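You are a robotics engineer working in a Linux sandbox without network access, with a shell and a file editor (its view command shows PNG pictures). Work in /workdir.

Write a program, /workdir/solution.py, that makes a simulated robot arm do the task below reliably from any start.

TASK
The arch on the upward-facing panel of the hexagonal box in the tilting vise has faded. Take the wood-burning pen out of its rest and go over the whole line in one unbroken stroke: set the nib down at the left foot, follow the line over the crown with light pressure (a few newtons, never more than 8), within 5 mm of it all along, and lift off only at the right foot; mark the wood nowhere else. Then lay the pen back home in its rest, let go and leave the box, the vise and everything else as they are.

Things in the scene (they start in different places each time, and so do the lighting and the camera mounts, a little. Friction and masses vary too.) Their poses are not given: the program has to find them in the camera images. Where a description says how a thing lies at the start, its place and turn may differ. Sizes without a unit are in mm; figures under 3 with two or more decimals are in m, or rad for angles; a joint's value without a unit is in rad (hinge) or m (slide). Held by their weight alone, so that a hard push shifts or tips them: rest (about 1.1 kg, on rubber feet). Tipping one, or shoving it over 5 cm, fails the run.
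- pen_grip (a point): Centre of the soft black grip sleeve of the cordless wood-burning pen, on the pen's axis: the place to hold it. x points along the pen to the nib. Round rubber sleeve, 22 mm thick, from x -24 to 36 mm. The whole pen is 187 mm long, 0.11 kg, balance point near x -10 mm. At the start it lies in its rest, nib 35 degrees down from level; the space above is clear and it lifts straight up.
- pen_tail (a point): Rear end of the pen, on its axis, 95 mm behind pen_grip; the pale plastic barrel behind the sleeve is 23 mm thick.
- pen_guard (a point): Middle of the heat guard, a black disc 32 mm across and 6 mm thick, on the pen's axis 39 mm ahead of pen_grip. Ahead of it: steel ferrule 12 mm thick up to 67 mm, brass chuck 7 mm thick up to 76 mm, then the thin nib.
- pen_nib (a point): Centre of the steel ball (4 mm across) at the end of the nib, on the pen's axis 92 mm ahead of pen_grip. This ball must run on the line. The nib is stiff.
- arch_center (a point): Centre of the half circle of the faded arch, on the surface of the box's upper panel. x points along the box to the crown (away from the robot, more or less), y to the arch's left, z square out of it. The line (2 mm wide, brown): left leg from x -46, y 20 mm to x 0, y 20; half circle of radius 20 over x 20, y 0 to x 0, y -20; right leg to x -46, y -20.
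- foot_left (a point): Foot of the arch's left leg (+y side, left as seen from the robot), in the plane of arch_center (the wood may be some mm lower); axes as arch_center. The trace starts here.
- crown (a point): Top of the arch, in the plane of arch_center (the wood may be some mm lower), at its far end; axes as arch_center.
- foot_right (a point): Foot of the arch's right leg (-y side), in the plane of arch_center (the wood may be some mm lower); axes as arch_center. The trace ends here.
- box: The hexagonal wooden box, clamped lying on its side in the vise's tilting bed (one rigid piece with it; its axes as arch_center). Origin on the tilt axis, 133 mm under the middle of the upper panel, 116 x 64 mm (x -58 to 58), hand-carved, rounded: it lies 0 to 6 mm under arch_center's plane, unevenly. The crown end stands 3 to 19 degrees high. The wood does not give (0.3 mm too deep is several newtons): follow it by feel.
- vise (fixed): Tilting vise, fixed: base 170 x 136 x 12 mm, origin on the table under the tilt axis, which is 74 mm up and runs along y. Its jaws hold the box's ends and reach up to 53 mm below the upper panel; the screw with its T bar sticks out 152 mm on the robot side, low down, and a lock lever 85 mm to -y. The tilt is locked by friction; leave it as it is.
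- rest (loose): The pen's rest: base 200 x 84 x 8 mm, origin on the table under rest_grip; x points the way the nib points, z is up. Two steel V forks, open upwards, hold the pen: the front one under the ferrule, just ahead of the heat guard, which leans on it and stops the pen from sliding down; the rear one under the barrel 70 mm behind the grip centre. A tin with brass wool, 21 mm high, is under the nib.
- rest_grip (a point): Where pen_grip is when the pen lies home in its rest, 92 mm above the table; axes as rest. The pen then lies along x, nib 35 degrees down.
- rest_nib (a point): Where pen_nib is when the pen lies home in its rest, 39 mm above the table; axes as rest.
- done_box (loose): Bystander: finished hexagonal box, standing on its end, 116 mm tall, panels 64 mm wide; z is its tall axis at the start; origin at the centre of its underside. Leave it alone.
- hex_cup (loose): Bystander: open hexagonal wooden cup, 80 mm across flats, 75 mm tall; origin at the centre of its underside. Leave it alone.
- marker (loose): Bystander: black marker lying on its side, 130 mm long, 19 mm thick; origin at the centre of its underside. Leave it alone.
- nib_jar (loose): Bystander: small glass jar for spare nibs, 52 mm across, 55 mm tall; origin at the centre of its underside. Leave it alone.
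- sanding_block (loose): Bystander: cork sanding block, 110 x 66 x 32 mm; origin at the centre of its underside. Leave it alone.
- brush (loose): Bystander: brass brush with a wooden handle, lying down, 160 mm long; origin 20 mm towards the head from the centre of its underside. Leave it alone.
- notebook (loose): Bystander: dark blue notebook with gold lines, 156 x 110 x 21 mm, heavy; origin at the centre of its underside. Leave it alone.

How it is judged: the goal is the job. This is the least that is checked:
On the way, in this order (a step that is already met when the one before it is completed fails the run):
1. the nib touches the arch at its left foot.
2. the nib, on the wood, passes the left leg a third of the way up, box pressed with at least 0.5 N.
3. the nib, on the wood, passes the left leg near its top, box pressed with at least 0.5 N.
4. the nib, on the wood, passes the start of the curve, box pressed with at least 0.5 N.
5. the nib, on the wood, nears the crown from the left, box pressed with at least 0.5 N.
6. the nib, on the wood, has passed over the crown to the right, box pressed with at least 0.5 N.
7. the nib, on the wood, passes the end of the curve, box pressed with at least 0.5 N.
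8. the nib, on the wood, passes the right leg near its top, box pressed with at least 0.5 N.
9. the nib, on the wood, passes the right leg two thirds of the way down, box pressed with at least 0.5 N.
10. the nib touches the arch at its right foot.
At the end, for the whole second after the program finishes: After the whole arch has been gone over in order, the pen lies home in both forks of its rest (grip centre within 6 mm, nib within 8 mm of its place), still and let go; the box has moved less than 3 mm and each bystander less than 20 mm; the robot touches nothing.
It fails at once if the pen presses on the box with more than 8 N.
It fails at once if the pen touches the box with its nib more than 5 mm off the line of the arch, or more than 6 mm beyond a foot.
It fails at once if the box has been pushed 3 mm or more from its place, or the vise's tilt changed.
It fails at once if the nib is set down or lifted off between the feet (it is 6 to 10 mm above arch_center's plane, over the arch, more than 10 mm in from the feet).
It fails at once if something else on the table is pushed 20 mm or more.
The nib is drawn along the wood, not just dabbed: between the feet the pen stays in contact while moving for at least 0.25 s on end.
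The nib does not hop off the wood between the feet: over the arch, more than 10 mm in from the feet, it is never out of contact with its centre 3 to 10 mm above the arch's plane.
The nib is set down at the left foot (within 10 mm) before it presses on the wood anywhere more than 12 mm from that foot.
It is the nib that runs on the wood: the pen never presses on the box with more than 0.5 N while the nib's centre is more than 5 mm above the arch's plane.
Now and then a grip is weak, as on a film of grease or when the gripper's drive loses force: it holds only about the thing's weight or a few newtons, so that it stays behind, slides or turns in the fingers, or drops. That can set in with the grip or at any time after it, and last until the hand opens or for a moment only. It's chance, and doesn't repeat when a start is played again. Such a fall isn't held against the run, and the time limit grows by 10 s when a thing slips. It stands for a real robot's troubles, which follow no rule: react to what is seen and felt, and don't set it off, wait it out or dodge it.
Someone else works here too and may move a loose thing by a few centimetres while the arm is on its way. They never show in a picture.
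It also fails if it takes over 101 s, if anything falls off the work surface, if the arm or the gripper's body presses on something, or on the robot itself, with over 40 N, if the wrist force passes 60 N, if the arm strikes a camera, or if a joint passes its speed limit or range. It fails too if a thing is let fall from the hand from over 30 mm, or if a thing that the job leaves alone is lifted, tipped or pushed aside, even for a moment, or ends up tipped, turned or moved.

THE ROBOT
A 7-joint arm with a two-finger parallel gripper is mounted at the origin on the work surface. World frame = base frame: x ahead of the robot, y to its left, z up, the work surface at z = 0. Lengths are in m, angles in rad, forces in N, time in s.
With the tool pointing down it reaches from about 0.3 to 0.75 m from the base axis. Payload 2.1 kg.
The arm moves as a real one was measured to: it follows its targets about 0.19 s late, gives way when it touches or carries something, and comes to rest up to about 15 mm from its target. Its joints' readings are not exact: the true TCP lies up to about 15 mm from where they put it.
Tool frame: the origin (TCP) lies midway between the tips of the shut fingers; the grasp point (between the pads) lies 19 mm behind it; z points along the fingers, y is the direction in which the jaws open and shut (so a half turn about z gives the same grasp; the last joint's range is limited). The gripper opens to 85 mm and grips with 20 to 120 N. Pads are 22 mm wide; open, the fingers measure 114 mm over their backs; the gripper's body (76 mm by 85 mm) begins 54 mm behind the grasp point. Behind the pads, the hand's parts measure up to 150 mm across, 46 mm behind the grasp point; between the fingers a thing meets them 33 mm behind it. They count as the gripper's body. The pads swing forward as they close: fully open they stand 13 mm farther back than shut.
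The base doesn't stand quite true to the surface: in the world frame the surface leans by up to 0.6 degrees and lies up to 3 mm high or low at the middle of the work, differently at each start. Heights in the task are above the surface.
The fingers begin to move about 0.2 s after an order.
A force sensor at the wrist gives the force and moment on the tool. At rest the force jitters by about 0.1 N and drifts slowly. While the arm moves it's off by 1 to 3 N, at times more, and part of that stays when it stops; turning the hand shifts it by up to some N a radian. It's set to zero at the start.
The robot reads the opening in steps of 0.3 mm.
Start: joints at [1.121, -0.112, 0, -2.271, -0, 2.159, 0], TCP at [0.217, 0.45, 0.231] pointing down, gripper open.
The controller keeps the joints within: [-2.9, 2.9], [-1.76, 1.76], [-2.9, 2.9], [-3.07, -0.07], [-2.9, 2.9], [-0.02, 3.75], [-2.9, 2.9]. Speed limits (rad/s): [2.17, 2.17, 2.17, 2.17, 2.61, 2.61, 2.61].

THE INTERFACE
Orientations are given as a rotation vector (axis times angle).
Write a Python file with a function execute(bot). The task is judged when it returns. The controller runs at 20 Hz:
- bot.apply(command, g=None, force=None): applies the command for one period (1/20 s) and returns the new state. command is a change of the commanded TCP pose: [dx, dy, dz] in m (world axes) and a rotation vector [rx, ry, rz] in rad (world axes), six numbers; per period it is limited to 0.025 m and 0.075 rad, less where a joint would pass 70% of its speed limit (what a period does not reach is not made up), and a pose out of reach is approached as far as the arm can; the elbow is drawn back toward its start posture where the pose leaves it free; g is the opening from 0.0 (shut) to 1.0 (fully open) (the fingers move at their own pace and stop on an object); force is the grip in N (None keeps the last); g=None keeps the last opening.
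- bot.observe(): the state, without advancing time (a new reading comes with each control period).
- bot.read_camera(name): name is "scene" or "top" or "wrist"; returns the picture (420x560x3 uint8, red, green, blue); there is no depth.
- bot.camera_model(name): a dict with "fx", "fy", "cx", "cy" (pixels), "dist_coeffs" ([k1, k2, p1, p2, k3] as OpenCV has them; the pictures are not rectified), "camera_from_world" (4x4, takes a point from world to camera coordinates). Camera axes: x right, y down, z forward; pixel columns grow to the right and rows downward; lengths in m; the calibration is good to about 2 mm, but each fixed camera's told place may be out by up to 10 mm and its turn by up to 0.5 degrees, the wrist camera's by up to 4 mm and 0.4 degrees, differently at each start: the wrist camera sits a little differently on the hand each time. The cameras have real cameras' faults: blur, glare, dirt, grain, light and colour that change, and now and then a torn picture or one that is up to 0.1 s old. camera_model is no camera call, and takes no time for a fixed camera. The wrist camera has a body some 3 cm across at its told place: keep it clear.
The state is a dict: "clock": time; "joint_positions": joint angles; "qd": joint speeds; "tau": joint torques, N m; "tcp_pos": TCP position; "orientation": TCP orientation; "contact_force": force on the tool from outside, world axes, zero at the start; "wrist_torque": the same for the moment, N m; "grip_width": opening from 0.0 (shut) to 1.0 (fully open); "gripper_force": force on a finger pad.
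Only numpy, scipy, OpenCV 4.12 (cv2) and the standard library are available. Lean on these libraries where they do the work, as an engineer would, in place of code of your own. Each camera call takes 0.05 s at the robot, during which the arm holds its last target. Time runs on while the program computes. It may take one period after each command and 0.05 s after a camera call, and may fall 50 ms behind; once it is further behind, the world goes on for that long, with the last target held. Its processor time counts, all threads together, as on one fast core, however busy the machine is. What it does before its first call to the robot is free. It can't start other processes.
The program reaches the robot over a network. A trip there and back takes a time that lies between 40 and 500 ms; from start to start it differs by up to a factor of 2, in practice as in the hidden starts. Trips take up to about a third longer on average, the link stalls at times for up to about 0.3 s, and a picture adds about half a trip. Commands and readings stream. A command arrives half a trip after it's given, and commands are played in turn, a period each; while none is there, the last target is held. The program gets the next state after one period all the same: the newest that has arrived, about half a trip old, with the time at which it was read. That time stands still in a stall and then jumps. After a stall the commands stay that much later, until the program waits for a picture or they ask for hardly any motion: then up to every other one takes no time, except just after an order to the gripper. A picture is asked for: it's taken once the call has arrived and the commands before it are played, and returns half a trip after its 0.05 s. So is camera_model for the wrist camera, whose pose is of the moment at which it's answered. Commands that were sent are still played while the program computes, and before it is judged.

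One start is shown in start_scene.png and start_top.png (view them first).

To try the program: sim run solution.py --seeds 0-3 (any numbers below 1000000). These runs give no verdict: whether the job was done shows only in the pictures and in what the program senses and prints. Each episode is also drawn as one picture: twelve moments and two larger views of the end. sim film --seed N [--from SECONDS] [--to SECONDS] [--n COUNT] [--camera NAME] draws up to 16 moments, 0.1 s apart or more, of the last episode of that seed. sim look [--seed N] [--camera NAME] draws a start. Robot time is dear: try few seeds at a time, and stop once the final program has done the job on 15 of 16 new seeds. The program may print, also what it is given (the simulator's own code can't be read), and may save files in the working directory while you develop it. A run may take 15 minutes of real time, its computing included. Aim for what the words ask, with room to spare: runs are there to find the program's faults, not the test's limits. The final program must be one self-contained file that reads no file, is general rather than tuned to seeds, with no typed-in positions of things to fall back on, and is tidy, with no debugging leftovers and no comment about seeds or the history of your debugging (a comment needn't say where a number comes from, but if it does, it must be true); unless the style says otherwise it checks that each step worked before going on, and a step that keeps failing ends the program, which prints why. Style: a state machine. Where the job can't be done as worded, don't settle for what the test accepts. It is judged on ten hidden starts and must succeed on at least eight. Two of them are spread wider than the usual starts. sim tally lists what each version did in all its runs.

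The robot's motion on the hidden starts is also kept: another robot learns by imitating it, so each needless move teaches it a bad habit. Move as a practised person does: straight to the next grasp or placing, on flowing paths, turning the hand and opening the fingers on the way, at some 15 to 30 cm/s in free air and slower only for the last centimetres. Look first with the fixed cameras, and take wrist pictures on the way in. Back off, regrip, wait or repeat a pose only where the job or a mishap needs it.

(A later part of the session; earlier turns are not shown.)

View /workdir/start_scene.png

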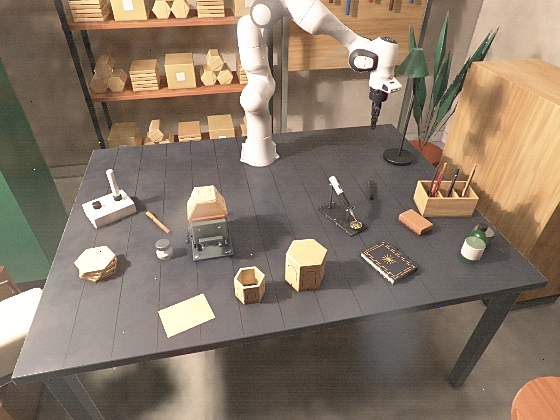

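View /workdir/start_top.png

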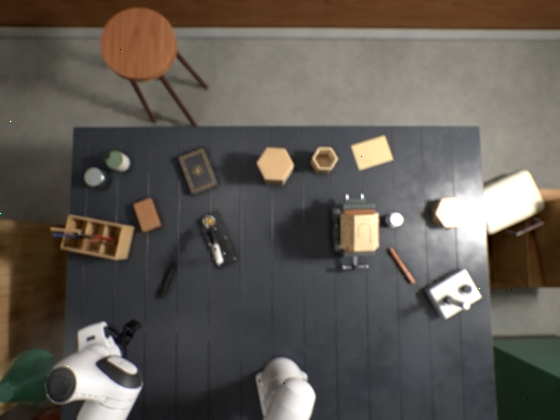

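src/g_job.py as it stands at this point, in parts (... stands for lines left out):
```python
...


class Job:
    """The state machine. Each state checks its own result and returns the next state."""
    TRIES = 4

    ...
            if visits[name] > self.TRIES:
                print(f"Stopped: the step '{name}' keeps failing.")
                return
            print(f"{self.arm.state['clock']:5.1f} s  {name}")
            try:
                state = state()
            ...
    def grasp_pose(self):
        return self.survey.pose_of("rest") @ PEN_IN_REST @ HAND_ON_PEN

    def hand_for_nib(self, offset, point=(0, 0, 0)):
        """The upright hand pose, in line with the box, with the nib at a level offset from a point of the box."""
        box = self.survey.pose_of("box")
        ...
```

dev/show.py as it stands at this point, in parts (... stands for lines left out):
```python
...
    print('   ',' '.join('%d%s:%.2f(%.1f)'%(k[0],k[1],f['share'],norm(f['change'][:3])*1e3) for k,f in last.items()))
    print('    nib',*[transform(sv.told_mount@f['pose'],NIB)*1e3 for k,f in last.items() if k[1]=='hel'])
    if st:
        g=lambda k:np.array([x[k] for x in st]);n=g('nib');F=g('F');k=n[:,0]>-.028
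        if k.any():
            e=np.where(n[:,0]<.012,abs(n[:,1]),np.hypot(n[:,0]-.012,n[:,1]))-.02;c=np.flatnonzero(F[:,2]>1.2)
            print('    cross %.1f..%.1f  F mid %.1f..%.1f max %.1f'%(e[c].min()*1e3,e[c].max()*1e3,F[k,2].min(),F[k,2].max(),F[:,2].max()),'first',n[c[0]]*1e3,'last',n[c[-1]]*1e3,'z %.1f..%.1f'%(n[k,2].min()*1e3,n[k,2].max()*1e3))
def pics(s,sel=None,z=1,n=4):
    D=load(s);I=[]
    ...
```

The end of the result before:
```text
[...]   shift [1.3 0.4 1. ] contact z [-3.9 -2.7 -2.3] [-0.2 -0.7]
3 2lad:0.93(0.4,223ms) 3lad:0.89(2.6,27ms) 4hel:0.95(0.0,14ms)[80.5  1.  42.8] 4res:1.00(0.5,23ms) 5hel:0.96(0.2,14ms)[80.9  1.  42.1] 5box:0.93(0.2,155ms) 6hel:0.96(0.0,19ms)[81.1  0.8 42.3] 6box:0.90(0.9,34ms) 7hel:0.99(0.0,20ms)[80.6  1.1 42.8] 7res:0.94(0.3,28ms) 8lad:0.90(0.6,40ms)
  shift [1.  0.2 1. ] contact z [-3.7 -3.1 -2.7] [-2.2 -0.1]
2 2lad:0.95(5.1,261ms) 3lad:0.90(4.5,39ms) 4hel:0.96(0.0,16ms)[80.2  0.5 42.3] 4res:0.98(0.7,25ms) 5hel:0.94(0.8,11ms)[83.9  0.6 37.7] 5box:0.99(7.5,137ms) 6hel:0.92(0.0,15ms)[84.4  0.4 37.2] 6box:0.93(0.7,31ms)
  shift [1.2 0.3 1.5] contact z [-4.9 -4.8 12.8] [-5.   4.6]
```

```bash
cd /workdir; cat > src/g_job.py <<'E'
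# ---------------------------------------------------------------- drawing

PRESSURE = 2.3
WOOD_FRICTION = 0.3
ARCH = arch_corners(61) * MM
ARCH_LENGTHS = np.r_[0, np.cumsum(norm(np.diff(ARCH, axis=0), axis=1))]
ARCH_END = ARCH_LENGTHS[-1]
LEFT_FOOT = np.r_[ARCH[0], 0]


class Stroke:
    """Steers the nib along the arch, in the box's axes, with heights taken from the carved surface.

    The wrist's joints stand still, so that their friction plays no part.
    """

    def __init__(self, arm, survey):
        self.arm, self.survey = arm, survey
        self.box = survey.pose_of("box")
        self.lag = arm.trip + 0.22
        self.along = 0.0    # where on the arch the nib is steered to
        self.drawn = 0.0    # how far the arch is drawn with proper pressure
        self.wood = None    # height at which the wood was last felt
        self.zero = arm.force(4)
        self.push = 0.0
        self.drag = np.zeros(3)
        self.take_aim()

    def take_aim(self):
        """Start from where the arm's plan puts the nib, as the pen now lies in the hand."""
        self.aim = self.nib(self.arm.plan)
        self.aims = deque(maxlen=round(self.lag / DT))

    def nib(self, joints=None):
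        joints = self.arm.joints if joints is None else joints
        point = transform(inv(self.box) @ tool_pose(joints + self.survey.offsets), self.survey.nib_in_hand())
        return point - self.surface(point)

    def surface(self, point):
        return (wood_height(point, self.survey.carving) + NIB_RADIUS) * Z

    def pressure(self, samples):
        return (self.arm.force(samples) - self.zero) @ self.box[:3, 2]

    def joints_for(self, aim):
        frames, nib = joint_frames(self.arm.plan + self.survey.offsets), self.survey.nib_in_hand()
        change = transform(self.box, aim + self.surface(aim)) - transform(frames[-1], nib)
        return joint_step(self.arm.plan, jacobian(frames, nib)[:3] * (np.arange(7) < 4), change)

    def step(self, height, pressing=False):
        """One period towards the present place on the arch. While pressing, the wood decides the height."""
        spot = np.array([np.interp(self.along, ARCH_LENGTHS, column) for column in ARCH.T])
        advance = np.clip(spot - self.aim[:2], -0.6 * MM, 0.6 * MM)
        axes, way = self.box[:3, :3], unit(np.r_[advance, 0])
        self.drag += 0.4 * (WOOD_FRICTION * PRESSURE * pressing * way - self.drag)
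        self.aim = np.r_[self.aim[:2] + advance, height]
        self.aims.append(self.aim)
        if len(self.aims) == self.aims.maxlen and self.arm.fresh:
            error = (self.aims[0] - self.nib()) * (1, 1, not pressing)
            error -= 0.7 * (error @ way) * way  # falling behind at a ridge must not wind the arm up
            self.arm.correct(axes @ error, 0.45 * DT / self.lag)
        self.arm.follow(self.joints_for(self.aim), axes @ (self.drag - self.push * Z), still_wrist=True)

    def feel_for_wood(self):
        """Lower the nib until the wood pushes back; False if it does not."""
        first = self.wood is None
        lowest = -9 * MM if first else min(self.wood, self.nib()[2]) - 1.5 * MM
        speed = min(0.007 if first else 0.004, 0.0024 / self.lag)
        in_air = []
        while self.nib()[2] > lowest and self.aim[2] > lowest - 6 * MM:
            self.step(self.aim[2] - speed * DT * self.arm.fresh)
            height = self.nib()[2]
            if first and height > 2 * MM and self.pressure(2) < 2.5:
                in_air.append(self.arm.force(1))
                self.zero = np.median(in_air[-16:], axis=0)
            elif self.pressure(3) > 0.9:
                self.aim[2] = self.wood = height
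                self.arm.plan, self.push = self.joints_for(self.aim), 0.8 * PRESSURE
                return True
        return False

    def draw(self):
        """Draw on to the right foot with steady pressure; False if the pen gives way in the fingers first."""
        speed = 0.0
        while self.along < ARCH_END + 2 * MM:  # the aim stops at the foot while the nib catches up
            point_first = self.along < ARCH_END / 2  # going that way the nib digs into ridges
            speed = min(speed + 0.015 * DT, 0.006 if point_first else 0.008, 0.0036 / self.lag)
            self.along += speed * DT
            if self.arm.fresh:
                self.push += np.clip(PRESSURE - self.pressure(1), -3, 2) * 0.35 * DT / self.lag
            self.step(self.aim[2], pressing=True)
            height, pressing = self.nib()[2], self.pressure(3) > 1.0
            if pressing:
                self.wood += 0.1 * (height - self.wood)
                self.drawn = max(self.drawn, self.along - speed * self.lag)
            sunk = height < self.aim[2] - 3 * MM or (height < self.wood - 1.3 * MM and not pressing)
            if sunk or not self.arm.grips_firmly():
                self.along, self.push = self.drawn, 0.0
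                self.step(self.wood)
                return False
        self.drawn = ARCH_END
        return True

    def skim(self, goal):
        """Slide along the line to this place on it without pressing."""
        for self.along in np.linspace(self.along, goal, 2 + int(abs(goal - self.along) / (0.009 * DT))):
            if self.pressure(3) > 1.5:
                self.wood += 0.15 * MM
            self.step(self.aim[2] + np.clip(self.wood - self.aim[2], -0.3 * MM, 0.3 * MM))

    def lift_off(self):
        for speed in np.linspace(0.01, 0.05, 9):
            self.push *= 0.6
            self.aims.clear()
            self.step(self.aim[2] + speed * DT)


# ---------------------------------------------------------------- the job

OPEN = 56 * MM
PEN_WEIGHT = 1.1
CLEAR_HEIGHT = 0.33  # of the hand, for the pen to pass well over the box


class Job:
    """The state machine. Each state checks its own result and returns the next state."""
    TRIES = 5

    def __init__(self, bot):
        self.survey = Survey(bot.camera_model("wrist"), bot.observe()["joint_positions"])
        self.arm = Arm(bot, self.survey)
        self.out_of_view = self.arm.hand()
        self.first_views = None
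        self.stroke = None
        self.visits = Counter()

    def run(self):
        state = self.look_around
        while state:
            name = state.__name__.replace("_", " ")
            self.visits[state] += 1
            if self.visits[state] > self.TRIES:
                print(f"Stopped: the step '{name}' keeps failing. The arch is {'' if self.drawn else 'not '}drawn.")
                return
            print(f"{self.arm.state['clock']:5.1f} s  {name}")
            try:
                state = state()
            except Blocked:
                state = self.because("the hand ran into something", self.back_off)

    # ---- helpers

    @property
    def drawn(self):
        return self.stroke is not None and self.stroke.drawn > ARCH_END - 1.5 * MM

    @staticmethod
    def because(reason, state):
        print(f"         {reason}")
        return state

    def look(self, *checks):
        """Pause for a wrist picture, and for a second one only if the first does not pass the checks."""
        self.arm.settle()
        for _ in range(2):
            picture = self.arm.wrist_picture()
            self.arm.note_error()
            if all(check(picture) for check in checks):
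                return True
        return False

    def sees(self, thing, shape):
        def check(picture):
            self.survey.hide_fingers(picture, self.arm.opening)
            return self.survey.find(thing, shape, picture)
        return check

    def sees_held_pen(self, picture):
        return self.arm.holds_something() and self.survey.find_held_pen(picture)

    def can_draw(self):
        """Whether the pen is held firmly, steeply enough and well within the pads."""
        pen = self.survey.pen_in_hand()
        depth = -(pen[2, 3] - pen[0, 3] * pen[2, 0] / pen[0, 0])
        return self.arm.grips_firmly() and abs(np.arcsin(pen[2, 0]) - PEN_SLOPE) < 0.17 and depth > 8 * MM

    def grasp_pose(self):
        return self.survey.pose_of("rest") @ PEN_IN_REST @ HAND_ON_PEN

    def hand_for_nib(self, offset, point=(0, 0, 0)):
        """The upright hand, in line with the box, with the nib at a level offset (mm) from a point of the box."""
        box = self.survey.pose_of("box")
        nib = pose(transform(box, point), heading(box) * Z) @ pose(np.array(offset) * MM, np.pi * X)
        return nib @ pose(-self.survey.nib_in_hand())

    def travel(self, goal, **manner):
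        """Go to a hand pose in one arc that clears everything on the table."""
        ends = self.arm.hand()[:3, 3], goal[:3, 3]
        via = []
        if norm((ends[1] - ends[0])[:2]) > 0.05:
            for end in ends:
                if end[2] < CLEAR_HEIGHT - 0.04:
                    via += [np.r_[end[:2], CLEAR_HEIGHT]] * (2 if end[2] < 0.2 else 1)
        return self.arm.move(goal, via, **manner)

    def close_hand(self):
        self.arm.hold(0.15)
        self.arm.hold(1.2 + self.arm.trip, until=self.arm.grips_firmly, opening=0, grip=GRIP)

    def open_hand(self):
        self.arm.load = 0.0
        self.arm.hold(2, until=lambda: self.arm.opening > 0.7 * OPEN, opening=OPEN)

    # ---- the usual course

    def look_around(self):
        views = self.first_views = self.arm.table_views()
        rest, rest_score = find_on_table(views, laden_rest_evidence, np.radians(np.arange(-90, 91, 6)))
        vise, vise_score = find_on_table(views, vise_evidence, np.radians(np.arange(-42, 43, 6)))
        if min(rest_score, vise_score) < 0.45:
            return self.because("the fixed cameras do not show both the pen and the box", self.look_around)
        self.survey.place("rest", rest)
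        self.survey.place("box", vise @ box_on_vise(USUAL_TILT))
        return self.reach_over_pen

    def reach_over_pen(self):
        goal = shifted(self.grasp_pose(), 0.17 * Z)
        start, end = self.arm.hand()[:2, 3], goal[:2, 3]
        self.arm.move(goal, [np.r_[0.75 * start + 0.25 * end, CLEAR_HEIGHT], np.r_[end, CLEAR_HEIGHT]], opening=OPEN)
        if self.look(self.sees("rest", laden_rest_shape)):
            return self.lower_on_pen
        self.travel(self.out_of_view)
        return self.because("the wrist camera does not show the pen in its rest", self.look_around)

    def lower_on_pen(self):
        arm = self.arm
        arm.move(shifted(self.grasp_pose(), 0.055 * Z))
        if not self.look(self.sees("rest", laden_rest_shape)):
            return self.because("the pen is not where it was", self.check_pen_home)
        goal = self.grasp_pose()
        if norm(difference(goal, arm.hand())[:2]) > 15 * MM:
            return self.because("the rest has been moved", self.lower_on_pen)
        arm.move(goal, [goal[:3, 3] + 0.045 * Z] * 2, speed=0.13, slow_end=(0.01, 0.05), turn=(0, 0.7))
        return self.grip_pen

    def grip_pen(self):
        self.close_hand()
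        self.survey.expect_pen(inv(HAND_ON_PEN))
        if not self.look(self.sees_held_pen, self.refines("rest", rest_shape)):
            self.open_hand()
            return self.because("the pen is not between the fingers", self.check_pen_home)
        if not self.arm.grips_firmly():
            self.open_hand()
            return self.because("the grip is weak", self.grip_pen)
        self.arm.load = PEN_WEIGHT
        return self.carry_to_box

    def carry_to_box(self):
        """Bring the pen to where the camera sees the whole box beside it."""
        retries = 0 if "box" in self.survey.seen else self.visits[self.aim_at_foot]
        goal = self.hand_for_nib((55 + 20 * retries, -68 - 15 * retries, 70 + 30 * retries))
        arrived = self.travel(goal, slow_start=(0.012, 0.07), turn=(0.15, 1), stop=lambda: not self.arm.grips_firmly())
        return self.aim_at_foot if arrived else self.because("the grip has given way", self.check_grip)

    def aim_at_foot(self):
        if not self.look(self.sees_held_pen, self.sees("box", box_shape)):
            return self.because("the wrist camera does not show both the pen and the box", self.check_grip)
        nib = self.survey.nib_in_hand()
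        if self.can_draw():
            self.arm.move(self.hand_for_nib((18, -28, 35), LEFT_FOOT), speed=0.2)
            if not self.look(self.sees_held_pen, self.refines("box", box_shape)):
                return self.because("the wrist camera does not show the pen", self.check_grip)
        if not self.can_draw() or norm(self.survey.nib_in_hand() - nib) > 3 * MM:
            return self.because("the pen has slipped and needs a new grip", self.carry_to_rest)
        return self.touch_down

    def touch_down(self):
        goal = self.hand_for_nib((0, 0, 8), LEFT_FOOT)
        self.arm.move(goal, [goal[:3, 3] + 0.018 * Z] * 2, speed=0.12, slow_end=(0.005, 0.025))
        self.stroke = Stroke(self.arm, self.survey)
        if self.arm.grips_firmly() and self.stroke.feel_for_wood():
            return self.draw_arch
        return self.because("the nib does not bear on the wood", self.lift_off)

    def draw_arch(self):
        if self.stroke.draw() or self.drawn:
            return self.lift_off
        return self.because("the pen has given way in the fingers", self.regain_pressure)

    def lift_off(self):
        self.stroke.lift_off()
        return self.carry_to_rest

    def carry_to_rest(self):
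        """Bring the pen to where the camera sees the rest beside it, and farther out if it does not."""
        for retries in range(3):
            goal = self.survey.pose_of("rest") @ pose((0, -0.025 - 0.035 * retries, 0.105 + 0.07 * retries))
            self.travel(goal @ PEN_IN_REST @ HAND_ON_PEN, turn=(0.15, 0.85), stop=lambda: not self.arm.holds_something())
            if not self.arm.holds_something():
                return self.check_grip
            if self.look(self.sees_held_pen, self.sees("rest", rest_shape)):
                return self.lay_pen_down
        return self.because("the wrist camera does not show both the pen and the rest", self.check_grip)

    def lay_pen_down(self):
        """The guard comes down just behind the front fork."""
        arm, survey = self.arm, self.survey
        goal = survey.pose_of("rest") @ pose(-1 * MM * Z) @ PEN_IN_REST @ pose(-2 * MM * X) @ inv(survey.pen_in_hand())
        arm.move(goal, [goal[:3, 3] + height * Z for height in (0.09, 0.07, 0.05)],
                 speed=0.15, slow_end=(0.015, 0.025), turn=(0, 0.6))
        arm.settle()
        if norm(difference(goal, arm.hand())[:3]) > 4 * MM:
            arm.note_error()
            arm.move(shifted(goal, -1 * MM * Z), speed=0.003)
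            arm.settle()
        self.open_hand()
        return self.check_pen_home

    def check_pen_home(self):
        self.travel(shifted(self.grasp_pose(), 0.11 * Z), turn=(0.3, 1), opening=OPEN)
        if not self.look(self.sees("rest", laden_rest_shape), self.survey.pen_is_home):
            return self.because("the pen does not lie home in its rest", self.search_for_pen)
        if not self.drawn:
            return self.lower_on_pen
        print("Done: the arch is drawn and the pen lies home.")
        return None

    # ---- after a mishap

    def regain_pressure(self):
        """With the nib still on the line, measure how the pen now lies and try whether it bears again."""
        for _ in range(2):
            if not self.remeasure_pen():
                return self.check_grip
            if self.stroke.feel_for_wood() and self.arm.grips_firmly():
                return self.draw_arch if self.remeasure_pen() else self.check_grip
        return self.because("the grip is too weak to draw with", self.skim_to_foot)

    def skim_to_foot(self):
        """The nib may leave the wood only at a foot. The arch is then drawn anew with a fresh grip."""
        stroke = self.stroke
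        stroke.push = 0.0
        foot = 0.0 if stroke.along < 0.4 * ARCH_END else ARCH_END
        for place in np.linspace(stroke.along, foot, 2 + int(abs(foot - stroke.along) / (18 * MM)))[1:]:
            if not self.remeasure_pen():
                return self.check_grip
            stroke.skim(place)
        return self.lift_off

    def check_grip(self):
        if not self.arm.holds_something():
            self.arm.load = 0.0
            return self.because("the pen has left the fingers", self.search_for_pen)
        if self.look(self.sees_held_pen) and self.can_draw() and not self.drawn:
            return self.carry_to_box
        away = difference(self.arm.hand(), self.grasp_pose())
        return self.lay_pen_down if norm(away[:2]) < 0.02 and away[2] < 0.15 else self.carry_to_rest

    def search_for_pen(self):
        """Look for the pen on its rest if the hand is over that, and otherwise for something new on the table."""
        survey = self.survey
        if norm(difference(self.arm.hand(), self.grasp_pose())[:2]) < 0.05:
            self.arm.move(shifted(self.grasp_pose(), 0.13 * Z), opening=OPEN)
            if self.look(self.sees("rest", laden_rest_shape), survey.pen_is_home):
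                return self.check_pen_home if self.drawn else self.lower_on_pen
            survey.place("pen", survey.pose_of("rest") @ PEN_IN_REST)
            if self.look(self.sees("pen", stray_pen_shape)):
                return self.pick_up_stray_pen
        views = self.arm.table_views()
        spot, score = find_on_table(list(zip(views, self.first_views)), fallen_pen_evidence,
                                    np.radians(np.arange(-180, 180, 10)))
        if score > 0.25:
            survey.place("pen", spot @ PEN_ON_TABLE)
            self.travel(pose(spot[:3, 3] + 0.26 * Z, np.arctan2(spot[1, 3], spot[0, 3]) * Z) @ pose(rotvec=np.pi * X),
                        opening=OPEN)
            if self.look(self.sees("pen", stray_pen_shape)):
                return self.pick_up_stray_pen
        if self.visits[self.search_for_pen] % 2 == 0:
            return self.because("the pen is not to be seen on the table", self.check_pen_home)
        self.travel(self.out_of_view, opening=OPEN)
        return self.because("the arm may hide the pen", self.search_for_pen)

    def pick_up_stray_pen(self):
        arm, survey = self.arm, self.survey
        self.travel(shifted(self.stray_grasp_pose(), 0.08 * Z), turn=(0, 0.7), opening=0.8 * OPEN)
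        if not self.look(self.sees("pen", stray_pen_shape)):
            return self.because("the wrist camera has lost the pen", self.back_off)
        goal = self.stray_grasp_pose()
        arm.move(goal, [goal[:3, 3] + 0.06 * Z] * 2, speed=0.13, slow_end=(0.015, 0.03), turn=(0, 0.7))
        self.close_hand()
        survey.expect_pen(inv(self.stray_grasp_pose(reachable=False)) @ survey.pose_of("pen"))
        if not arm.grips_firmly():
            self.open_hand()
            return self.because("the fingers did not get hold of the pen", self.back_off)
        arm.load = PEN_WEIGHT
        return self.carry_to_rest

    def back_off(self):
        self.arm.give_way()
        self.arm.move(shifted(self.arm.hand(), 0.07 * Z), speed=0.15, guarded=False)
        return self.check_grip if self.arm.holds_something() else self.search_for_pen


def execute(bot):
    Job(bot).run()
E
python3 - <<'E'
import sys;sys.path.insert(0,'dev')
from ed import *
rep('g_job','    def sees_held_pen','''    def refines(self, thing, shape):
        """Like sees, for a thing that is already well known and may be mostly hidden."""
        def check(picture):
            self.survey.track(thing, shape, picture)
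            return True
        return check

    def sees_held_pen''','    def can_draw','''    def remeasure_pen(self):
        """Measure the pen in the hand while the nib is on the wood; False if the pen is gone."""
        self.sees_held_pen(self.arm.wrist_picture())
        self.stroke.take_aim()
        return self.arm.holds_something()

    def can_draw''','    def hand_for_nib','''    def stray_grasp_pose(self, reachable=True):
        """The hand leans by half of what the pen's slope lacks, leaving the other half for laying it down."""
        pen = self.survey.pose_of("pen")
        grip, yaw = transform(pen, BALANCE_POINT), heading(pen)
        if reachable:
            outwards = np.arctan2(grip[1], grip[0])
            yaw = outwards + np.clip(wrapped(yaw - outwards), -2.7, 2.7)
        hand = pose(grip, yaw * Z) @ pose(rotvec=-(np.arcsin(pen[2, 0]) + PEN_SLOPE) / 2 * Y)
        return hand @ pose(-np.clip(grip[2] - 3 * MM, 9 * MM, GRIP_DEPTH) * Z, np.pi * X)

    def hand_for_nib''',
'''        self.aims = deque(maxlen=round(self.lag / DT))
''','''        self.aims = deque(maxlen=round(self.lag / DT))
        if self.push:
            self.wood = self.nib()[2]
''')
rep('a_head','class Mishap(Exception):\n    """Something went wrong that the current step cannot put right."""','class Blocked(Exception):\n    """The hand has met something in its way."""','def unit','def wrapped(angle):\n    return (angle + np.pi) % (2 * np.pi) - np.pi\n\n\ndef unit')
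rep('b1_shapes','PEN_SLOPE * Y)\n','PEN_SLOPE * Y)\nPEN_ON_TABLE = pose(14.5 * MM * Z, -0.035 * Y)\n','NIB_RADIUS = 2 * MM\n','NIB_RADIUS = 2 * MM\nBALANCE_POINT = np.array([-10, 0, 0]) * MM\n',
'def rest_shape','''def stray_pen_shape(eye):
    """The pen rolled any way round: no button, but the sides of its sleeve, guard and ferrule."""
    parts = [silhouette(BARREL, eye, BRIGHT_RIGHT)]
    for start, end, radius in ((-20, 30, 11), (48, 67, 6)):
        part = silhouette(np.vstack([pen_ring(start, radius), pen_ring(end, radius)]), eye, ANY)
        parts.append(subset(part, abs(part.tangents[:, 0]) > 0.9))
    guard = silhouette(GUARD, eye, ANY)
    return joined(parts + [subset(guard, guard.points[:, 1:] @ unit(eye[1:]) > -5 * MM)])


def rest_shape''')
rep('d_find','def vise_evidence','''def fallen_pen_evidence(views, T):
    """A pen lying where none seemed to lie in the same camera's earlier view."""
    now, before = (pen_evidence(view, T @ PEN_ON_TABLE) for view in views)
    return now - np.maximum(before, 0)


def vise_evidence''')
rep('e_arm','FULL_OPENING = 85 * MM\n','FULL_OPENING = 85 * MM\nGRIP = 110\n',
'        self.moved = False\n        self.load','        self.moved = False\n        self.fresh = True           # whether the last reading was a new one\n        self.load',
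'    def hand(self)','''    def holds_something(self):
        return 12 * MM < self.opening < 35 * MM

    def grips_firmly(self):
        return self.holds_something() and self.state["gripper_force"] > 0.7 * GRIP

    def hand(self)''',
'''        self.state = self.bot.apply(change, None if opening is None else opening / FULL_OPENING, grip)
''','''        clock = self.state["clock"]
        self.state = self.bot.apply(change, None if opening is None else opening / FULL_OPENING, grip)
        self.fresh = self.state["clock"] > clock
''',
'    def move(self, goal, via=(), speed=0.28, slow_start=(0, 1), slow_end=(0, 1), turn=(0, 1), opening=None, stop=None):','''    def correct(self, error, gain):
        """Make up part of an error in the nib's position; a large one also leans idle joints that way."""
        self.trim[:3] += gain * error
        J = jacobian(joint_frames(self.plan), self.survey.nib_in_hand())[:3, :4]
        self.sliding[:4] += np.linalg.pinv(J) @ (error - np.clip(error, -0.7 * MM, 0.7 * MM)) * gain / 1e-3

    def give_way(self):
        """Stop pushing towards the plan and carry on from where the arm is."""
        self.plan = self.joints
        for _ in range(3):
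            self.follow(self.plan)

    def move(self, goal, via=(), speed=0.28, slow_start=(0, 1), slow_end=(0, 1), turn=(0, 1),
             opening=None, stop=None, guarded=True):''',
'''            if norm(self.force(2) - before) > 14:
                raise Mishap("the hand ran into something")''','''            if guarded and norm(self.force(2) - before) > 14:
                raise Blocked''',
'''        path = np.c_[BPoly''','''        # The turn about the vertical goes the way round that keeps the last joint within its range.
        yaw = wrapped(heading(goal) - bearing(goal)) - wrapped(heading(start) - bearing(start))
        yaw += bearing(goal) - bearing(start)
        lean = difference(pose(rotvec=-yaw * Z) @ goal, start)[3:]
        path = np.c_[BPoly''','difference(goal, start)[3:])]','np.r_[lean, yaw])]','np.repeat([1, 0.22], 3)','np.repeat([1, 0.22], (3, 4))',
'''            wanted = displaced(start, np.array([np.interp(length, lengths, column) for column in path.T]))
''','''            change = np.array([np.interp(length, lengths, column) for column in path.T])
            wanted = displaced(displaced(start, change[:6]), np.r_[0, 0, 0, change[6] * Z])
''')
rep('a_head','def wrapped','def bearing(T):\n    """Direction from the robot\'s base to a pose."""\n    return np.arctan2(T[1, 3], T[0, 3])\n\n\ndef wrapped')
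rep('g_job','np.arctan2(spot[1, 3], spot[0, 3]) * Z) @ pose(rotvec=np.pi * X),\n                        opening','bearing(spot) * Z) @ pose(rotvec=np.pi * X), opening',
'''            outwards = np.arctan2(grip[1], grip[0])
            yaw = outwards + np.clip(wrapped(yaw - outwards), -2.7, 2.7)''','            yaw = bearing(pen) + np.clip(wrapped(yaw - bearing(pen)), -2.7, 2.7)')
between('f_survey','# The hand points','# What a finger','''USUAL_OFFSETS = np.array([0, 4, 3, 0, 30, -8, 0]) * 1e-3  # true joint angles less their readings
# The hand points straight down and holds the sleeve at the pen's balance point.
GRIP_DEPTH = 21 * MM
HAND_ON_PEN = pose(BALANCE_POINT, -PEN_SLOPE * Y) @ pose(-GRIP_DEPTH * Z, np.pi * X)
''')
between('f_survey','    def place(','    def hide_fingers','''    def place(self, thing, T):
        """Start afresh with a thing about where T puts it; the rest and the vise stand on the table."""
        level, rise = pose((*T[:2, 3], 0), heading(T) * Z), np.arcsin(T[2, 0])
        if thing == "rest":
            place, doubt = level, spread([30, 30, 5], [0.5, 0.5, 8])
        elif thing == "box":
            place, doubt = level @ pose(box_on_vise(rise)[2, 3] * Z, -rise * Y), spread([30, 30, 5], [0.5, 6, 8])
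        else:
            place, doubt = level @ pose(T[2, 3] * Z, -rise * Y), spread([30, 30, 8], [0.5, 6, 8])
        own = np.kron(np.eye(2), place[:3, :3].T @ level[:3, :3])
        part = self.THINGS[thing]
        self.values[part] = self.covariance[part] = self.covariance[:, part] = 0
        self.covariance[part, part] = own @ doubt @ own.T
        self.places[thing] = place
        self.seen.discard(thing)

''')
between('f_survey','    def track(','    def find_held_pen','''    def track(self, thing, shape, picture, found_at=None):
        """Learn from a picture that shows the thing where it is expected, or was found; False if it does not."""
        T, H, S = self.expected(thing, picture)
        reaches = COARSE_TO_FINE[1:] if found_at is None else FINE
        fit = fit_outline(picture, shape, T, S, reaches, found_at, self.carving)
        surprise = fit.change @ inv(S) @ fit.change
        if fit.share < GOOD_SHARE or (found_at is None and (fit.share < 0.72 or surprise > 40)):
            return False
        gain = self.covariance @ H.T @ inv(S)
        self.values = self.values + gain @ fit.change
        self.covariance = self.covariance - gain @ (S - fit.covariance) @ gain.T
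        self.seen.add(thing)
        return True

    def find(self, thing, shape, picture):
        """Learn from a picture of a thing that may be some centimetres from where it is expected."""
        if thing in self.seen and self.track(thing, shape, picture):
            return True
        T = self.expected(thing, picture)[0]
        shifts, turns, enough = SEARCHES[thing]
        guesses = search_outline(picture, shape, T, shifts * MM, np.radians(turns))
        if thing == "pen":  # its barrel alone looks the same from either end
            guesses += [guess @ pose(-119 * MM * X, np.pi * Z) for guess in guesses]
        if thing in self.seen:
            guesses.append(T)
        loose = block_diag(spread([10] * 3, [2, 4, 4]), self.covariance[self.CARVING, self.CARVING])
        best = best_fit((fit_outline(picture, shape, guess, loose, COARSE_TO_FINE, carving=self.carving)
                         for guess in guesses), enough)
        if best.share < GOOD_SHARE:
            return False
        self.place(thing, self.pose_of(thing) @ inv(T) @ best.pose)
        return self.track(thing, shape, picture, best.pose)

    def pen_is_home(self, picture):
        """Whether the pen and the rest, each fitted on its own, lie as they do when the pen is home."""
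        T = self.expected("rest", picture)[0]
        pen = fit_outline(picture, pen_shape, T @ PEN_IN_REST, spread([5, 3, 2], [20, 1.5, 2]), COARSE_TO_FINE)
        picture.hide(transform(pen.pose, np.vstack([BARREL, GUARD]) * MM))
        rest = fit_outline(picture, rest_shape, T, spread([5, 5, 1], [0.2, 0.2, 2]), COARSE_TO_FINE)
        ends = [np.zeros(3), NIB]
        gaps = norm(transform(pen.pose, ends) - transform(rest.pose @ PEN_IN_REST, ends), axis=1)
        return min(pen.share, rest.share) > 0.5 and gaps[0] < 4.5 * MM and gaps[1] < 7 * MM

''')
rep('f_survey','"box": slice(19, 25)}','"box": slice(19, 25), "pen": slice(31, 37)}','np.r_[np.zeros(25), CARVING_MEAN]','np.r_[USUAL_OFFSETS, np.zeros(18), CARVING_MEAN, np.zeros(6)]',
'spread([2.5] * 3, [0.3] * 3), np.eye(12), np.diag(CARVING_SPREAD ** 2))','spread([2.5] * 3, [0.3] * 3), np.eye(12), np.diag(CARVING_SPREAD ** 2), np.eye(6))',
"mount, the rest and the box.","mount and the things seen.",
'\n\nclass Survey','''# For each thing: the shifts (mm) and turns (degrees) that are searched, and the share that ends the search.
SEARCHES = {"rest": (lattice((64, 4), (64, 4), (0, 1)), lattice((0, 1), (0, 1), (24, 4)), 0.8),
            "box": (lattice((45, 5), (40, 5), (0, 1)), lattice((0, 1), (6, 6), (15, 5)), 0.92),
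            "pen": (lattice((40, 4), (40, 4), (15, 15)), lattice((0, 1), (15, 15), (18, 6)), 0.95)}


class Survey''','((0, 1), (30, 2.5), (0, 1))','((0, 1), (45, 3), (0, 1))')
E
sed -i "s/out+=l.strip()+' | '/out+=re.sub(' s +',' ',l.strip())+' | '/" dev/go.sh
python3 - <<'E'
s=open('/workdir/dev/show.py').read()
s=s.replace("k=n[:,0]>-.028\n","k=(n[:,0]>-.028)&(np.cumsum(F[:,2]>1.5)>0)&(n[:,2]<.005)\n")
s=s.replace("F[:,2].max())","norm(F,axis=1).max())")
open('/workdir/dev/show.py','w').write(s)
E
dev/go.sh 6-9; python3 dev/show.py 6 7 8 9
```

View /workdir/data/m.png

View /workdir/data/m2.png

```text
seed 6: ran (17.38 s, 0.51 s of it while the program computed)
  peaks : {'wrist_N': 5.56, 'joint_speed': 0.27}
    Traceback (most recent call last):
      File "/workdir/dev/run.py", line 1295, in execute
        R.job=Job(R); R.job.run()
                      ~~~~~~~~~^^
      File "/workdir/dev/run.py", line 994, in run
        state = state()
      File "/workdir/dev/run.py", line 1155, in draw_arch
        if self.stroke.draw() or self.drawn:
           ~~~~~~~~~~~~~~~~^^
      File "/workdir/dev/run.py", line 938, in draw
        self.step(self.aim[2], pressing=True)
        ~~~~~~~~~^^^^^^^^^^^^^^^^^^^^^^^^^^^^
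    TypeError: execute.<locals>.st() got an unexpected keyword argument 'pressing'
0.1 look around | 0.5 reach over pen | 4.8 lower on pen | 7.1 grip pen | 8.2 carry to box | 10.1 aim at foot | 12.4 touch down | 15.8 draw arch |     Traceback (most recent call last):
      File "/workdir/dev/run.py", line 1295, in execute
        R.job=Job(R); R.job.run()
                      ~~~~~~~~~^^
      File "/workdir/dev/run.py", line 994, in run
        state = state()
      File "/workdir/dev/run.py", line 1155, in draw_arch
        if self.stroke.draw() or self.drawn:
           ~~~~~~~~~~~~~~~~^^
      File "/workdir/dev/run.py", line 938, in draw
        self.step(self.aim[2], pressing=True)
        ~~~~~~~~~^^^^^^^^^^^^^^^^^^^^^^^^^^^^
    TypeError: execute.<locals>.st() got an unexpected keyword argument 'pressing'
    

seed 7: ran (18.14 s, 0.92 s of it while the program computed)
  peaks : {'wrist_N': 4.12, 'joint_speed': 0.31}
    Traceback (most recent call last):
      File "/workdir/dev/run.py", line 1295, in execute
        R.job=Job(R); R.job.run()
                      ~~~~~~~~~^^
      File "/workdir/dev/run.py", line 994, in run
        state = state()
      File "/workdir/dev/run.py", line 1155, in draw_arch
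        if self.stroke.draw() or self.drawn:
           ~~~~~~~~~~~~~~~~^^
      File "/workdir/dev/run.py", line 938, in draw
        self.step(self.aim[2], pressing=True)
        ~~~~~~~~~^^^^^^^^^^^^^^^^^^^^^^^^^^^^
    TypeError: execute.<locals>.st() got an unexpected keyword argument 'pressing'
0.1 look around | 0.5 reach over pen | 3.7 lower on pen | 6.1 grip pen | 7.2 carry to box | 11.0 aim at foot | 13.7 touch down | 16.7 draw arch |     Traceback (most recent call last):
      File "/workdir/dev/run.py", line 1295, in execute
        R.job=Job(R); R.job.run()
                      ~~~~~~~~~^^
      File "/workdir/dev/run.py", line 994, in run
        state = state()
      File "/workdir/dev/run.py", line 1155, in draw_arch
        if self.stroke.draw() or self.drawn:
           ~~~~~~~~~~~~~~~~^^
      File "/workdir/dev/run.py", line 938, in draw
        self.step(self.aim[2], pressing=True)
        ~~~~~~~~~^^^^^^^^^^^^^^^^^^^^^^^^^^^^
    TypeError: execute.<locals>.st() got an unexpected keyword argument 'pressing'
    

seed 8: ran (19.5 s, 0.56 s of it while the program computed)
  peaks : {'wrist_N': 4.39, 'joint_speed': 0.26}
    Traceback (most recent call last):
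      File "/workdir/dev/run.py", line 1295, in execute
        R.job=Job(R); R.job.run()
                      ~~~~~~~~~^^
      File "/workdir/dev/run.py", line 994, in run
        state = state()
      File "/workdir/dev/run.py", line 1155, in draw_arch
        if self.stroke.draw() or self.drawn:
           ~~~~~~~~~~~~~~~~^^
      File "/workdir/dev/run.py", line 938, in draw
        self.step(self.aim[2], pressing=True)
        ~~~~~~~~~^^^^^^^^^^^^^^^^^^^^^^^^^^^^
    TypeError: execute.<locals>.st() got an unexpected keyword argument 'pressing'
0.1 look around | 0.5 reach over pen | 5.2 lower on pen | 7.6 grip pen | 8.7 carry to box | 11.8 aim at foot | 14.6 touch down | 18.0 draw arch |     Traceback (most recent call last):
      File "/workdir/dev/run.py", line 1295, in execute
        R.job=Job(R); R.job.run()
                      ~~~~~~~~~^^
      File "/workdir/dev/run.py", line 994, in run
        state = state()
      File "/workdir/dev/run.py", line 1155, in draw_arch
        if self.stroke.draw() or self.drawn:
           ~~~~~~~~~~~~~~~~^^
      File "/workdir/dev/run.py", line 938, in draw
        self.step(self.aim[2], pressing=True)
        ~~~~~~~~~^^^^^^^^^^^^^^^^^^^^^^^^^^^^
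    TypeError: execute.<locals>.st() got an unexpected keyword argument 'pressing'
    

seed 9: ran (16.38 s, 0.5 s of it while the program computed)
  peaks : {'wrist_N': 5.25, 'joint_speed': 0.36}
    Traceback (most recent call last):
      File "/workdir/dev/run.py", line 1295, in execute
        R.job=Job(R); R.job.run()
                      ~~~~~~~~~^^
      File "/workdir/dev/run.py", line 994, in run
        state = state()
      File "/workdir/dev/run.py", line 1155, in draw_arch
        if self.stroke.draw() or self.drawn:
           ~~~~~~~~~~~~~~~~^^
      File "/workdir/dev/run.py", line 938, in draw
        self.step(self.aim[2], pressing=True)
        ~~~~~~~~~^^^^^^^^^^^^^^^^^^^^^^^^^^^^
    TypeError: execute.<locals>.st() got an unexpected keyword argument 'pressing'
0.1 look around | 0.4 reach over pen | 3.8 lower on pen | 6.2 grip pen | 7.2 carry to box | 9.6 aim at foot | 12.0 touch down | 14.9 draw arch |     Traceback (most recent call last):
      File "/workdir/dev/run.py", line 1295, in execute
        R.job=Job(R); R.job.run()
                      ~~~~~~~~~^^
      File "/workdir/dev/run.py", line 994, in run
        state = state()
      File "/workdir/dev/run.py", line 1155, in draw_arch
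        if self.stroke.draw() or self.drawn:
           ~~~~~~~~~~~~~~~~^^
      File "/workdir/dev/run.py", line 938, in draw
        self.step(self.aim[2], pressing=True)
        ~~~~~~~~~^^^^^^^^^^^^^^^^^^^^^^^^^^^^
    TypeError: execute.<locals>.st() got an unexpected keyword argument 'pressing'
    

seed 6 drawn, picture: /workdir/pics/film_25_6.png
seed 7 drawn, picture: /workdir/pics/film_25_7.png
seed 8 drawn, picture: /workdir/pics/film_25_8.png
seed 9 drawn, picture: /workdir/pics/film_25_9.png
4 run

seed 6 trip 0.11 T 15.8 cal [-0.1 10.4  3.1  6.8 36.5 -9.  -7.3 -0.2 -0.4  1.   0.1  0.7 -0.6] carv [-1.1  1.5  0.7 -4.2  2.3 -0.4] tilt 18
    2lad:0.92(0.9) 3lad:0.89(2.3) 4hel:0.90(0.0) 4res:0.89(0.6) 5hel:0.90(0.0) 5box:0.98(6.9) 6hel:0.86(0.0) 6box:0.94(1.0)
    nib [83.9  0.1 38.1] [84.2 -0.3 37.7] [84.4 -0.4 37.8]
seed 7 trip 0.11 T 16.7 cal [  0.5   9.1   1.9   2.   30.8 -11.9  -3.8   0.    0.1  -0.3   0.7  -0.6  -0.7] carv [-1.1  1.1  0.6 -3.8  2.5 -0.5] tilt 10
    2lad:0.96(0.5) 3lad:0.83(2.1) 4hel:0.84(0.0) 4res:1.00(0.9) 5hel:0.93(0.0) 5box:0.99(1.7) 6hel:0.93(0.0) 6box:0.86(0.4)
    nib [84.4  1.7 39.4] [84.3  1.6 39.5] [84.6  1.4 39.3]
seed 8 trip 0.11 T 18.0 cal [  0.    8.4   6.3   4.1  31.7 -10.4  -3.7  -0.1   0.2  -0.3  -1.3  -0.1  -0.5] carv [-0.8  1.   0.5 -4.1  2.4 -0.5] tilt 6
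    2lad:0.94(4.9) 3lad:0.84(2.2) 4hel:0.88(0.0) 4res:0.93(0.7) 5hel:0.86(0.0) 5box:0.96(3.7) 6hel:0.93(0.0) 6box:0.95(0.7)
    nib [84.9  2.7 39. ] [84.9  2.6 38.8] [85.3  2.2 38.6]
seed 9 trip 0.09 T 14.9 cal [ 0.2  6.5  3.1  4.  29.8 -5.7 -0.6 -0.1 -0.  -0.2 -1.3  1.7  0.5] carv [-0.6  1.2  0.5 -4.3  2.5 -0.5] tilt 16
    2lad:0.94(5.7) 3lad:0.85(2.0) 4hel:0.87(0.1) 4res:0.96(0.5) 5hel:0.93(0.0) 5box:0.96(4.0) 6hel:0.94(0.0) 6box:0.94(0.5)
    nib [85.7 -0.8 38.4] [85.  -0.7 39.2] [85.5 -0.7 38.8]
Traceback (most recent call last):
  File "/workdir/dev/show.py", line 44, in <module>
    cv2.imwrite('data/m.png',grid(pics(s),3));plots(s)
                                              ~~~~~^^^
  File "/workdir/dev/show.py", line 38, in plots
    plot(g('t'),[('nib',n*1e3),('err xy, cross',np.c_[(n-g('old'))[:,:2],e]*1e3),('z',np.clip(np.c_[n[:,2],g('aim')[:,2]]*1e3,-15,4)),('F,push',np.c_[g('F'),g('push')]),('qd',np.clip(h('qd'),-.04,.04)),('sl',h('sl')),('trim',h('trim')[:,:3]*1e3)],f='data/m2.png',H=170,W=1400)
                                                                                                           ~~~~~~~~^^^^^
IndexError: too many indices for array: array is 1-dimensional, but 2 were indexed
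```

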